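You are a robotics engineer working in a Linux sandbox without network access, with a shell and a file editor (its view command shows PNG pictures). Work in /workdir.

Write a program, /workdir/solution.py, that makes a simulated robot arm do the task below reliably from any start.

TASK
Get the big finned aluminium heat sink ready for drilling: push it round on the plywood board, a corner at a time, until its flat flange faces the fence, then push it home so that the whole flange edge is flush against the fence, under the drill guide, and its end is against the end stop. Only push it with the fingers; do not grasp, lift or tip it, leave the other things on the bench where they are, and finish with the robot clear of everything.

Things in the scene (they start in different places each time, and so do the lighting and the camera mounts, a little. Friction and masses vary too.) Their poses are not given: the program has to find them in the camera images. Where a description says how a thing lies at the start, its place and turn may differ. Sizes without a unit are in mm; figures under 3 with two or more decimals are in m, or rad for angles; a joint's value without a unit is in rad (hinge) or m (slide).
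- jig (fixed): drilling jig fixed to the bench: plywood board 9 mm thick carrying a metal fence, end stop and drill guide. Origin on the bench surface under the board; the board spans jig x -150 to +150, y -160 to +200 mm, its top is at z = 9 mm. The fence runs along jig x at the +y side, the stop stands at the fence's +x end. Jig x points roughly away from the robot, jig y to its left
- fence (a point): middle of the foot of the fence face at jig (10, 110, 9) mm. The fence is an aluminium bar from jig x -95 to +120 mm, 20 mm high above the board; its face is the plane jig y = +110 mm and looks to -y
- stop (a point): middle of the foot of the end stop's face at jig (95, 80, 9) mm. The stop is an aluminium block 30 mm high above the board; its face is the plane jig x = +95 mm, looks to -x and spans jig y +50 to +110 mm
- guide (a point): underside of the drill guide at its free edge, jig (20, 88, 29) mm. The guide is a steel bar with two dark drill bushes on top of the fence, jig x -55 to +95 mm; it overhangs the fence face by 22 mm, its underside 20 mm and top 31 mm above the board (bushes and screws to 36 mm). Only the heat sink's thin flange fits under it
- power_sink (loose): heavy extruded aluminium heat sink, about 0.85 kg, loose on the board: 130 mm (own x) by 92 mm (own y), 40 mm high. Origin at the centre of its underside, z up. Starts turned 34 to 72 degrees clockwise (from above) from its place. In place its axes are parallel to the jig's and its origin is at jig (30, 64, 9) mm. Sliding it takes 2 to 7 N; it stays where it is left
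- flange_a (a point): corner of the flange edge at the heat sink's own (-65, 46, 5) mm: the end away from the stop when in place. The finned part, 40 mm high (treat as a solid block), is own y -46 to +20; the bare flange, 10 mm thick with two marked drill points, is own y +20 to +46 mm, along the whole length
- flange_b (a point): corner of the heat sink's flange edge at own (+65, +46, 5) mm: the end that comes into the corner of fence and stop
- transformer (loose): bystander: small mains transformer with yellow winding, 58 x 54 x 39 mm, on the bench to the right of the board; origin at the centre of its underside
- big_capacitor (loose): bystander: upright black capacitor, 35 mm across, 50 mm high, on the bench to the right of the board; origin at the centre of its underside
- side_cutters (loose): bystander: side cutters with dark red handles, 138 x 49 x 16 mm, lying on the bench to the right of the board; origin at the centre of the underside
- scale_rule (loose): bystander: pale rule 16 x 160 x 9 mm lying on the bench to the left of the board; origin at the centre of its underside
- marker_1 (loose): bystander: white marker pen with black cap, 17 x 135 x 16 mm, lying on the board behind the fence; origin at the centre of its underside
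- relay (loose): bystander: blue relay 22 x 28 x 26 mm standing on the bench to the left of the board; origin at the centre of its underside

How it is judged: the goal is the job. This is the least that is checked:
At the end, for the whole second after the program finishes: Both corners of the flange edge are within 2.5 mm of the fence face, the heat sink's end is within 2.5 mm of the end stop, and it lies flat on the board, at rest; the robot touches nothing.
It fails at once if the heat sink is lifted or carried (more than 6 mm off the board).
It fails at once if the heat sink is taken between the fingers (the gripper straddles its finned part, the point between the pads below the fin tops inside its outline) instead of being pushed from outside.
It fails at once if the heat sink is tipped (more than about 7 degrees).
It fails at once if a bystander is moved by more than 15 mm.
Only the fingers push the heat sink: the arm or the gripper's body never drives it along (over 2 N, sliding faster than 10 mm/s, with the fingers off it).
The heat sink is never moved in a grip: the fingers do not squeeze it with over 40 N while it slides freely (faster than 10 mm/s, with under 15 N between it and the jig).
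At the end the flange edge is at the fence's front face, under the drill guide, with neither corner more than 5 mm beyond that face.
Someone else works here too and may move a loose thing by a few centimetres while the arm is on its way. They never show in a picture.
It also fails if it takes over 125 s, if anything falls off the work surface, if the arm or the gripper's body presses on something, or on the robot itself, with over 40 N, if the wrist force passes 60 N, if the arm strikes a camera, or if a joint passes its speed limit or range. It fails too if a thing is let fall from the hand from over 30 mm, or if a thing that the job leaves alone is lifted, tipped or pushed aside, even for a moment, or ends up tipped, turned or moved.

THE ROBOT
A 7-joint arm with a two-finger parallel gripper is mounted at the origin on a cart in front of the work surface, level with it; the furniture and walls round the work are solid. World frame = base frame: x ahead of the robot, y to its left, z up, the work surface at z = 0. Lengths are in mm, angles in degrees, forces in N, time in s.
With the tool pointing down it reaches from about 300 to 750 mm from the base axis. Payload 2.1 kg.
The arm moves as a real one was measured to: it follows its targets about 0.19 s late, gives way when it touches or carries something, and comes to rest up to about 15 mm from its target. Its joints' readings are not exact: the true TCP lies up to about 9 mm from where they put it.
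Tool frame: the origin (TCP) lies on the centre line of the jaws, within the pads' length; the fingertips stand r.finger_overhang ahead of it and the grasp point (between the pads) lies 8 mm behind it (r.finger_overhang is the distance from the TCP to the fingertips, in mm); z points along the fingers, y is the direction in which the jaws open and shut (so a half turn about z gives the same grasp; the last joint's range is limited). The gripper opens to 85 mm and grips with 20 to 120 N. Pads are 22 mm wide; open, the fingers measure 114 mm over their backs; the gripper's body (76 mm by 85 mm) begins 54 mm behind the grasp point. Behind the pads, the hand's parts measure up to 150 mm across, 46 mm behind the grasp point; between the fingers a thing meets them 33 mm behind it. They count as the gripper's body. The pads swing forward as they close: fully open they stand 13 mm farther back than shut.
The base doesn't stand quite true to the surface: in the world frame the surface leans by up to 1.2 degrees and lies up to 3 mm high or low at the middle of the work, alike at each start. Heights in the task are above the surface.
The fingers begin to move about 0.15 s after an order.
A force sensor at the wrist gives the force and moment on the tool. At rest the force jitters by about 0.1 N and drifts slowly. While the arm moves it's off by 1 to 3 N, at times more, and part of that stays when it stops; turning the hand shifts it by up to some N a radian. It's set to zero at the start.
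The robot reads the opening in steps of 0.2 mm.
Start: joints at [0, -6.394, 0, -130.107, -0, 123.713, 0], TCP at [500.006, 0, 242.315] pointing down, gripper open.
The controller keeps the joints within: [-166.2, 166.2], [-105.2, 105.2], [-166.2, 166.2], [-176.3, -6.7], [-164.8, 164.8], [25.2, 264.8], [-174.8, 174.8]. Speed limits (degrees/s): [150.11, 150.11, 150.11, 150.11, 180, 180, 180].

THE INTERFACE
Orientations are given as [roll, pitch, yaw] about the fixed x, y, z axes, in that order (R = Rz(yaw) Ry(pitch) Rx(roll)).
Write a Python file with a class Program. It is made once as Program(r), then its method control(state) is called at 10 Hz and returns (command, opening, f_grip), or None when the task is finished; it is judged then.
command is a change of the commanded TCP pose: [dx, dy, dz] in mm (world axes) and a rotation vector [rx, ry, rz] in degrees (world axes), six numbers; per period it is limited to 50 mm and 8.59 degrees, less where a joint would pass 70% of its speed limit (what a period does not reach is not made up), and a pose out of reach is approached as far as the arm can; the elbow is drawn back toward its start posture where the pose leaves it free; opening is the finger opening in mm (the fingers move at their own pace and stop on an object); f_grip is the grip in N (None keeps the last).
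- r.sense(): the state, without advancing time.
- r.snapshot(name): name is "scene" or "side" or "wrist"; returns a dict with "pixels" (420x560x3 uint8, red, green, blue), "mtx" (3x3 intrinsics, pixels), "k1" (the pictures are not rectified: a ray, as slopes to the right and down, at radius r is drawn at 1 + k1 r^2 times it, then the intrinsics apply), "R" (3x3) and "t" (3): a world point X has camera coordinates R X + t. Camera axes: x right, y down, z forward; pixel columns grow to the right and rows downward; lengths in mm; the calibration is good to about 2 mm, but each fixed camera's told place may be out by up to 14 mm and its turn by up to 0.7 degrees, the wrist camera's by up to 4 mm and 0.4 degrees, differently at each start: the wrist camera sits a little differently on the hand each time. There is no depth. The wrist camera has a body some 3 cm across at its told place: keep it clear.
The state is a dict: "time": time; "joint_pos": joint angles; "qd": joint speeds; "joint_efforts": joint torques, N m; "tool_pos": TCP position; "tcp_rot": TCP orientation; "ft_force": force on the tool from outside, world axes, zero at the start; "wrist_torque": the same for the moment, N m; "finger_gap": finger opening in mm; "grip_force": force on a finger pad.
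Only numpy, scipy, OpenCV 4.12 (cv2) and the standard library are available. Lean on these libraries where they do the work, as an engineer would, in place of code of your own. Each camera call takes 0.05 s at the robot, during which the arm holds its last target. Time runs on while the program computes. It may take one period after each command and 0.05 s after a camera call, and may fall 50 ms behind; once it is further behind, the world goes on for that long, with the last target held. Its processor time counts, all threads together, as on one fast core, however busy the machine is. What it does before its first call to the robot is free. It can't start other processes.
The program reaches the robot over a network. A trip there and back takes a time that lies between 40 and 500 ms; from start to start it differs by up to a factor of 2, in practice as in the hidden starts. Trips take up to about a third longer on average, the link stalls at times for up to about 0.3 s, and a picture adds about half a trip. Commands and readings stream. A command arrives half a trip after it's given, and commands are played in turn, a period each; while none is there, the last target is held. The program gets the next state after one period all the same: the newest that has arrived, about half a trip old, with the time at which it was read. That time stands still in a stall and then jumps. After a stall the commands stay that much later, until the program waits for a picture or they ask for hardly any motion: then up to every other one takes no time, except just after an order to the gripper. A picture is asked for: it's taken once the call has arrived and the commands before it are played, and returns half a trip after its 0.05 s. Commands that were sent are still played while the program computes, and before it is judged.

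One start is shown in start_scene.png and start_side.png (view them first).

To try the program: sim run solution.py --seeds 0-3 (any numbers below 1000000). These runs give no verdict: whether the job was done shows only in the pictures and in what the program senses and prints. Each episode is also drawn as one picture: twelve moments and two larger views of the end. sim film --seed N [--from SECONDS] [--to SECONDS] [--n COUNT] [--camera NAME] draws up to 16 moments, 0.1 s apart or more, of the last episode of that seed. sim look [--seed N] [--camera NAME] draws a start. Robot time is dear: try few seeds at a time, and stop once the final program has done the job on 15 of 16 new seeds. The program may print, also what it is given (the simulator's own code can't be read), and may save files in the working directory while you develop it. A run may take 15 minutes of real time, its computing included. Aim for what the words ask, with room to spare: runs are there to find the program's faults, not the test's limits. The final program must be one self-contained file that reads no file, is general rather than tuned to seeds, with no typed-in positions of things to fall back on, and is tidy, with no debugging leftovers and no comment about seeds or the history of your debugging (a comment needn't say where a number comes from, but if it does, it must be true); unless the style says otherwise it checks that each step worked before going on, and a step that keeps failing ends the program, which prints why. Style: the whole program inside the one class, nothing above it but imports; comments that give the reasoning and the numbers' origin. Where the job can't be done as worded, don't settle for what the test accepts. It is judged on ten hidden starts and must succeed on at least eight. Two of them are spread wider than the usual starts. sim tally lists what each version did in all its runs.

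View /workdir/start_scene.png

View /workdir/start_side.png

```bash
cd /workdir; ls -la; sim --help; sim run --help; sim look --help; sim film --help; nproc; python3 -c "import cv2, scipy, numpy; print(cv2.__version__, scipy.__version__, numpy.__version__)"
```

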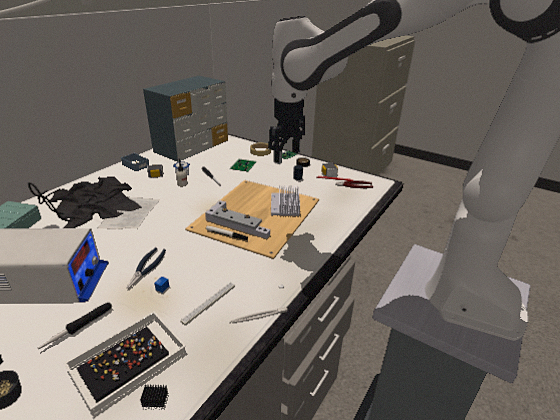

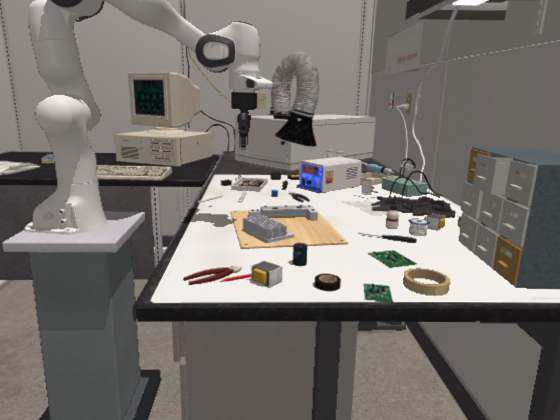

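```text
total 732
drwxr-xr-x  3 agent agent   4096 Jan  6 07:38 .
drwxr-xr-x 23 root  root    4096 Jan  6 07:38 ..
drwxr-xr-x  2 agent agent   4096 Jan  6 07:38 pics
-rw-r--r--  1 agent agent 431091 Jan  1  1970 start_scene.png
-rw-r--r--  1 agent agent 302174 Jan  1  1970 start_side.png
usage: sim [-h] {run,look,film,tally} ...

positional arguments:
  {run,look,film,tally}

options:
  -h, --help            show this help message and exit
usage: sim run [-h] [--seeds SEEDS] [--film] program

positional arguments:
  program

options:
  -h, --help     show this help message and exit
  --seeds SEEDS
  --film
usage: sim look [-h] [--seed SEED] [--camera CAMERA]

options:
  -h, --help       show this help message and exit
  --seed SEED
  --camera CAMERA
usage: sim film [-h] [--seed SEED] [--from START] [--to STOP] [--n N]
                [--camera CAMERA]

options:
  -h, --help       show this help message and exit
  --seed SEED
  --from START
  --to STOP
  --n N
  --camera CAMERA
4
4.12.0 1.16.1 2.3.5
```

```bash
cd /workdir; sim look --seed 0 --camera wrist; sim look --seed 1 --camera wrist; sim look --seed 1; ls pics; sim tally
```

```text
picture: /workdir/pics/look_1.png
picture: /workdir/pics/look_2.png
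picture: /workdir/pics/look_3.png
look_1.png
look_2.png
look_3.png
no runs yet
```

View /workdir/pics/look_1.png

View /workdir/pics/look_2.png

View /workdir/pics/look_3.png

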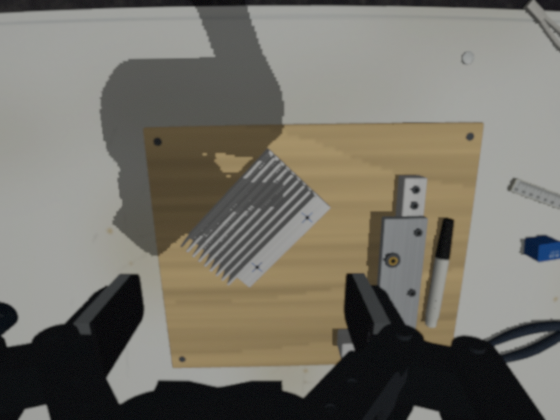

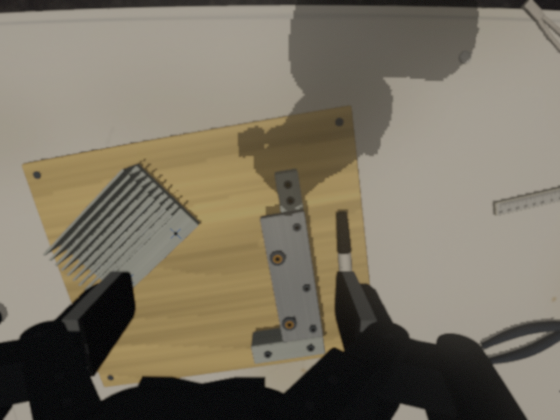

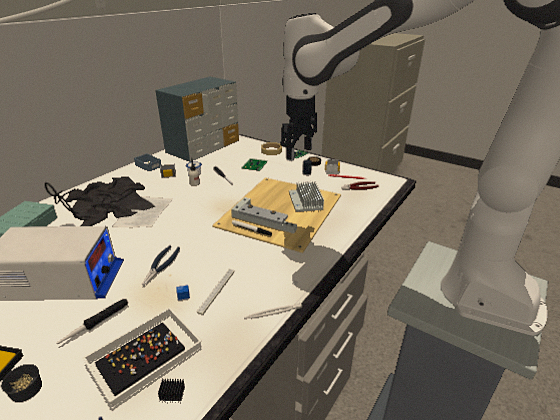

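```bash
mkdir -p /workdir/dev /workdir/data; cd /workdir; cat > dev/probe.py <<'E'
import numpy as np, pickle, time, os
from scipy.spatial.transform import Rotation as Rot
class Program:
    def __init__(s, r):
        s.r=r; s.g=s.main(); s.log=[]; s.shots=[]; s.tag=str(int(time.time()*1000)%10**8)+'_'+str(os.getpid())
        print('overhang', r.finger_overhang, [a for a in dir(r) if not a.startswith('_')])
    def control(s, st):
        s.st=st; s.log.append((dict(st), getattr(s,'cmd',None)))
        try: return next(s.g)
        except StopIteration:
            pickle.dump((s.shots,s.log),open('/workdir/data/p_%s.pkl'%s.tag,'wb')); print(s.tag); return None
    def shot(s,n):
        p=s.r.snapshot(n); s.shots.append((n,p,s.r.sense(),s.cmd.copy()))
    def move(s,p,yaw=0,n=15):
        d=(np.array(p)-s.cmd); w=np.diff(0.5-0.5*np.cos(np.linspace(0,np.pi,n+1)))
        for k in w:
            s.cmd=s.cmd+d*k
            yield (list(d*k)+[0,0,yaw*k],0,20)
        for i in range(10): yield ([0]*6,0,20)
    def main(s):
        print(s.st); s.cmd=np.array(s.st['tool_pos'],float)
        for n in ('wrist','scene','side'): s.shot(n)
        p=s.shots[0][1]; print(p['mtx'],p['k1'],p['R'],-p['R'].T@p['t'])
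        for q,y in (([560,0,242],0),([600,-60,170],0),([600,60,170],0),([520,0,170],-45),([520,0,170],90)):
            yield from s.move(q,y); s.shot('wrist'); print(s.st['time'],q,np.round(s.st['tool_pos'],1),np.round(s.st['tcp_rot'],2),np.round(s.st['ft_force'],2))
E
sim run dev/probe.py --seeds 0-3
```

```text
seed 0: ran (16.49 s)
  peaks (forces smoothed over 0.04 s; joint_speed as a share of its limit): {'wrist_N': 0.42, 'joint_speed': 0.48}
  printed:
    overhang 11.0 ['PlanningError', 'finger_overhang', 'sense', 'snapshot']
    {'time': 0.0, 'joint_pos': array([-2.48366864e-04, -6.20124712e+00,  4.88189140e-04, -1.30098994e+02,
            2.76142771e-06,  1.23722123e+02,  4.84145282e-04]), 'qd': array([-0.20827472, -0.0851781 , -0.13591673, -0.02893747,  0.1107661 ,
            0.28646242, -0.00643572]), 'joint_efforts': array([ -0.11448157, -27.32036759,  -0.1778197 ,  23.13468351,
             0.65776772,   2.46525649,   0.07960366]), 'tool_pos': array([4.99800861e+02, 1.99059417e-03, 2.40710454e+02]), 'tcp_rot': array([ 1.79999948e+02,  1.75624236e-01, -2.48876565e-04]), 'ft_force': array([0., 0., 0.]), 'wrist_torque': array([-0.00224233, -0.00145042, -0.00337282]), 'grip_force': 0.0, 'finger_gap': 85.491}
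    [[343.50785436   0.         277.97173314]
     [  0.         343.50785436 208.63612184]
     [  0.           0.           1.        ]] -0.04374458503125922 [[-1.04242264e-04  9.99999970e-01  2.23842987e-04]
     [ 9.59014096e-01  3.65420191e-05  2.83358365e-01]
     [ 2.83358348e-01  2.44206497e-04 -9.59014070e-01]] [426.83821004  17.38211867 372.89320727]
    3.375 [560, 0, 242] [559.6   0.  239.1] [-180.     -0.89    0.  ] [-0.1   0.04 -0.08]
    6.2333 [600, -60, 170] [593.7 -58.4 169.5] [179.61   0.77  -0.56] [-0.1   0.12  0.09]
    9.0583 [600, 60, 170] [593.6  59.2 169.5] [-179.47    0.78    0.39] [-0.06 -0.02  0.09]
    11.9167 [520, 0, 170] [ 5.219e+02 -2.000e-01  1.659e+02] [178.93   0.75 -44.31] [ 0.85 -0.3   0.1 ]
    14.7583 [520, 0, 170] [522.4   0.7 166. ] [-179.25    0.92   42.22] [-0.63 -0.09  0.13]
    21146370_921
seed 1: ran (18.45 s)
  peaks (forces smoothed over 0.04 s; joint_speed as a share of its limit): {'wrist_N': 0.41, 'joint_speed': 0.47}
  printed:
    overhang 11.0 ['PlanningError', 'finger_overhang', 'sense', 'snapshot']
    {'time': 0.0, 'joint_pos': array([ 5.58877190e-05, -6.20096829e+00,  6.38790902e-05, -1.30099297e+02,
            8.87096083e-05,  1.23722928e+02, -1.17236120e-04]), 'qd': array([-0.17872714, -0.01013785,  0.24958872,  0.14586451,  0.13612993,
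            0.13308745,  0.05145336]), 'joint_efforts': array([ -0.10735134, -27.26731192,  -0.15231391,  23.19784036,
             0.70502905,   2.48563359,   0.07877295]), 'tool_pos': array([4.99802004e+02, 1.30165169e-03, 2.40706857e+02]), 'tcp_rot': array([-1.79999933e+02,  1.75401154e-01,  1.87358817e-04]), 'ft_force': array([0., 0., 0.]), 'wrist_torque': array([ 0.00332833, -0.00761508,  0.002253  ]), 'grip_force': 0.0, 'finger_gap': 85.491}
    [[343.50785436   0.         277.97173314]
     [  0.         343.50785436 208.63612184]
     [  0.           0.           1.        ]] -0.04374458503125922 [[-1.04432585e-04  9.99999970e-01  2.23680030e-04]
     [ 9.59014145e-01  3.67707569e-05  2.83358199e-01]
     [ 2.83358183e-01  2.44104142e-04 -9.59014119e-01]] [426.83851185  17.38370196 372.88889114]
    4.0 [560, 0, 242] [559.6  -0.  239.2] [-180.     -0.89   -0.  ] [ 0.03  0.25 -0.06]
    7.0833 [600, -60, 170] [593.6 -58.3 169.5] [179.61   0.77  -0.55] [0.06 0.12 0.25]
    10.1833 [600, 60, 170] [593.5  59.2 169.6] [-179.47    0.78    0.39] [0.03 0.1  0.25]
    13.3167 [520, 0, 170] [5.219e+02 2.000e-01 1.659e+02] [178.93   0.75 -44.26] [-0.17  0.16  0.16]
    16.3833 [520, 0, 170] [522.4   0.7 166. ] [-179.25    0.92   42.2 ] [0.3  0.32 0.13]
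    21146346_924
seed 2: ran (16.62 s)
  peaks (forces smoothed over 0.04 s; joint_speed as a share of its limit): {'wrist_N': 0.42, 'joint_speed': 0.48}
  printed:
    overhang 11.0 ['PlanningError', 'finger_overhang', 'sense', 'snapshot']
    {'time': 0.0, 'joint_pos': array([ 4.65413843e-04, -6.20095787e+00,  2.59563327e-04, -1.30099023e+02,
           -2.42312077e-04,  1.23723172e+02,  8.55313518e-05]), 'qd': array([ 0.11974375,  0.07048165,  0.15251672, -0.17624557,  0.11118627,
            0.02998711, -0.01100657]), 'joint_efforts': array([-1.15438714e-01, -2.73160110e+01, -2.31609814e-01,  2.31341048e+01,
            6.72302891e-01,  2.46885731e+00,  2.22155513e-02]), 'tool_pos': array([4.99805126e+02, 5.52474758e-03, 2.40709303e+02]), 'tcp_rot': array([1.79999771e+02, 1.74892994e-01, 7.72368823e-04]), 'ft_force': array([0., 0., 0.]), 'wrist_torque': array([ 0.00083823,  0.0043731 , -0.00238175]), 'grip_force': 0.0, 'finger_gap': 85.491}
    [[343.50785436   0.         277.97173314]
     [  0.         343.50785436 208.63612184]
     [  0.           0.           1.        ]] -0.04374458503125922 [[-1.04242264e-04  9.99999970e-01  2.23842987e-04]
     [ 9.59014096e-01  3.65420191e-05  2.83358365e-01]
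     [ 2.83358348e-01  2.44206497e-04 -9.59014070e-01]] [426.83257409  17.38279357 372.88254829]
    3.3917 [560, 0, 242] [559.6   0.  239.1] [-180.     -0.89    0.  ] [-0.01 -0.14  0.08]
    6.2583 [600, -60, 170] [593.7 -58.4 169.5] [179.61   0.77  -0.56] [ 0.   -0.17  0.26]
    9.1417 [600, 60, 170] [593.6  59.2 169.5] [-179.47    0.78    0.39] [ 0.19 -0.25  0.  ]
    12.0 [520, 0, 170] [ 5.219e+02 -2.000e-01  1.659e+02] [178.93   0.75 -44.31] [ 0.05 -0.2   0.24]
    14.875 [520, 0, 170] [522.4   0.7 166. ] [-179.25    0.92   42.22] [0.03 0.15 0.05]
    21146579_927
seed 3: ran (17.63 s)
  peaks (forces smoothed over 0.04 s; joint_speed as a share of its limit): {'wrist_N': 0.42, 'joint_speed': 0.47}
  printed:
    overhang 11.0 ['PlanningError', 'finger_overhang', 'sense', 'snapshot']
    {'time': 0.0, 'joint_pos': array([ 1.70323217e-04, -6.20101262e+00, -4.43243385e-05, -1.30099057e+02,
            4.98203995e-04,  1.23722767e+02,  1.81471478e-04]), 'qd': array([ 0.01427121,  0.1103606 , -0.0084494 , -0.12919964,  0.0132922 ,
           -0.14323173, -0.03735675]), 'joint_efforts': array([ -0.06157337, -27.29335441,  -0.20391003,  23.08565155,
             0.67092354,   2.49965215,   0.0898459 ]), 'tool_pos': array([4.99803060e+02, 2.63262398e-03, 2.40708892e+02]), 'tcp_rot': array([-1.79999582e+02,  1.75277237e-01, -3.31791146e-04]), 'ft_force': array([0., 0., 0.]), 'wrist_torque': array([-0.00221515, -0.00307946, -0.00470903]), 'grip_force': 0.0, 'finger_gap': 85.491}
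    [[343.50785436   0.         277.97173314]
     [  0.         343.50785436 208.63612184]
     [  0.           0.           1.        ]] -0.04374458503125922 [[-1.04205669e-04  9.99999970e-01  2.23712555e-04]
     [ 9.59014144e-01  3.65439241e-05  2.83358200e-01]
     [ 2.83358184e-01  2.44071035e-04 -9.59014119e-01]] [426.83657682  17.38216878 372.89064655]
    3.7333 [560, 0, 242] [559.6   0.  239.1] [180.    -0.89   0.  ] [-0.13 -0.15 -0.08]
    6.7417 [600, -60, 170] [593.7 -58.4 169.4] [179.61   0.77  -0.55] [-0.11  0.04  0.01]
    9.7417 [600, 60, 170] [593.6  59.2 169.5] [-179.47    0.78    0.39] [-0.15 -0.25 -0.13]
    12.7417 [520, 0, 170] [521.9  -0.  165.9] [178.93   0.75 -44.29] [ 0.02 -0.09 -0.22]
    15.6917 [520, 0, 170] [522.4   0.7 166. ] [-179.25    0.92   42.21] [-0.08  0.01 -0.11]
    21146684_925
seed 0 drawn, picture: /workdir/pics/film_4_0.png
seed 1 drawn, picture: /workdir/pics/film_4_1.png
seed 2 drawn, picture: /workdir/pics/film_4_2.png
seed 3 drawn, picture: /workdir/pics/film_4_3.png
4 run
```

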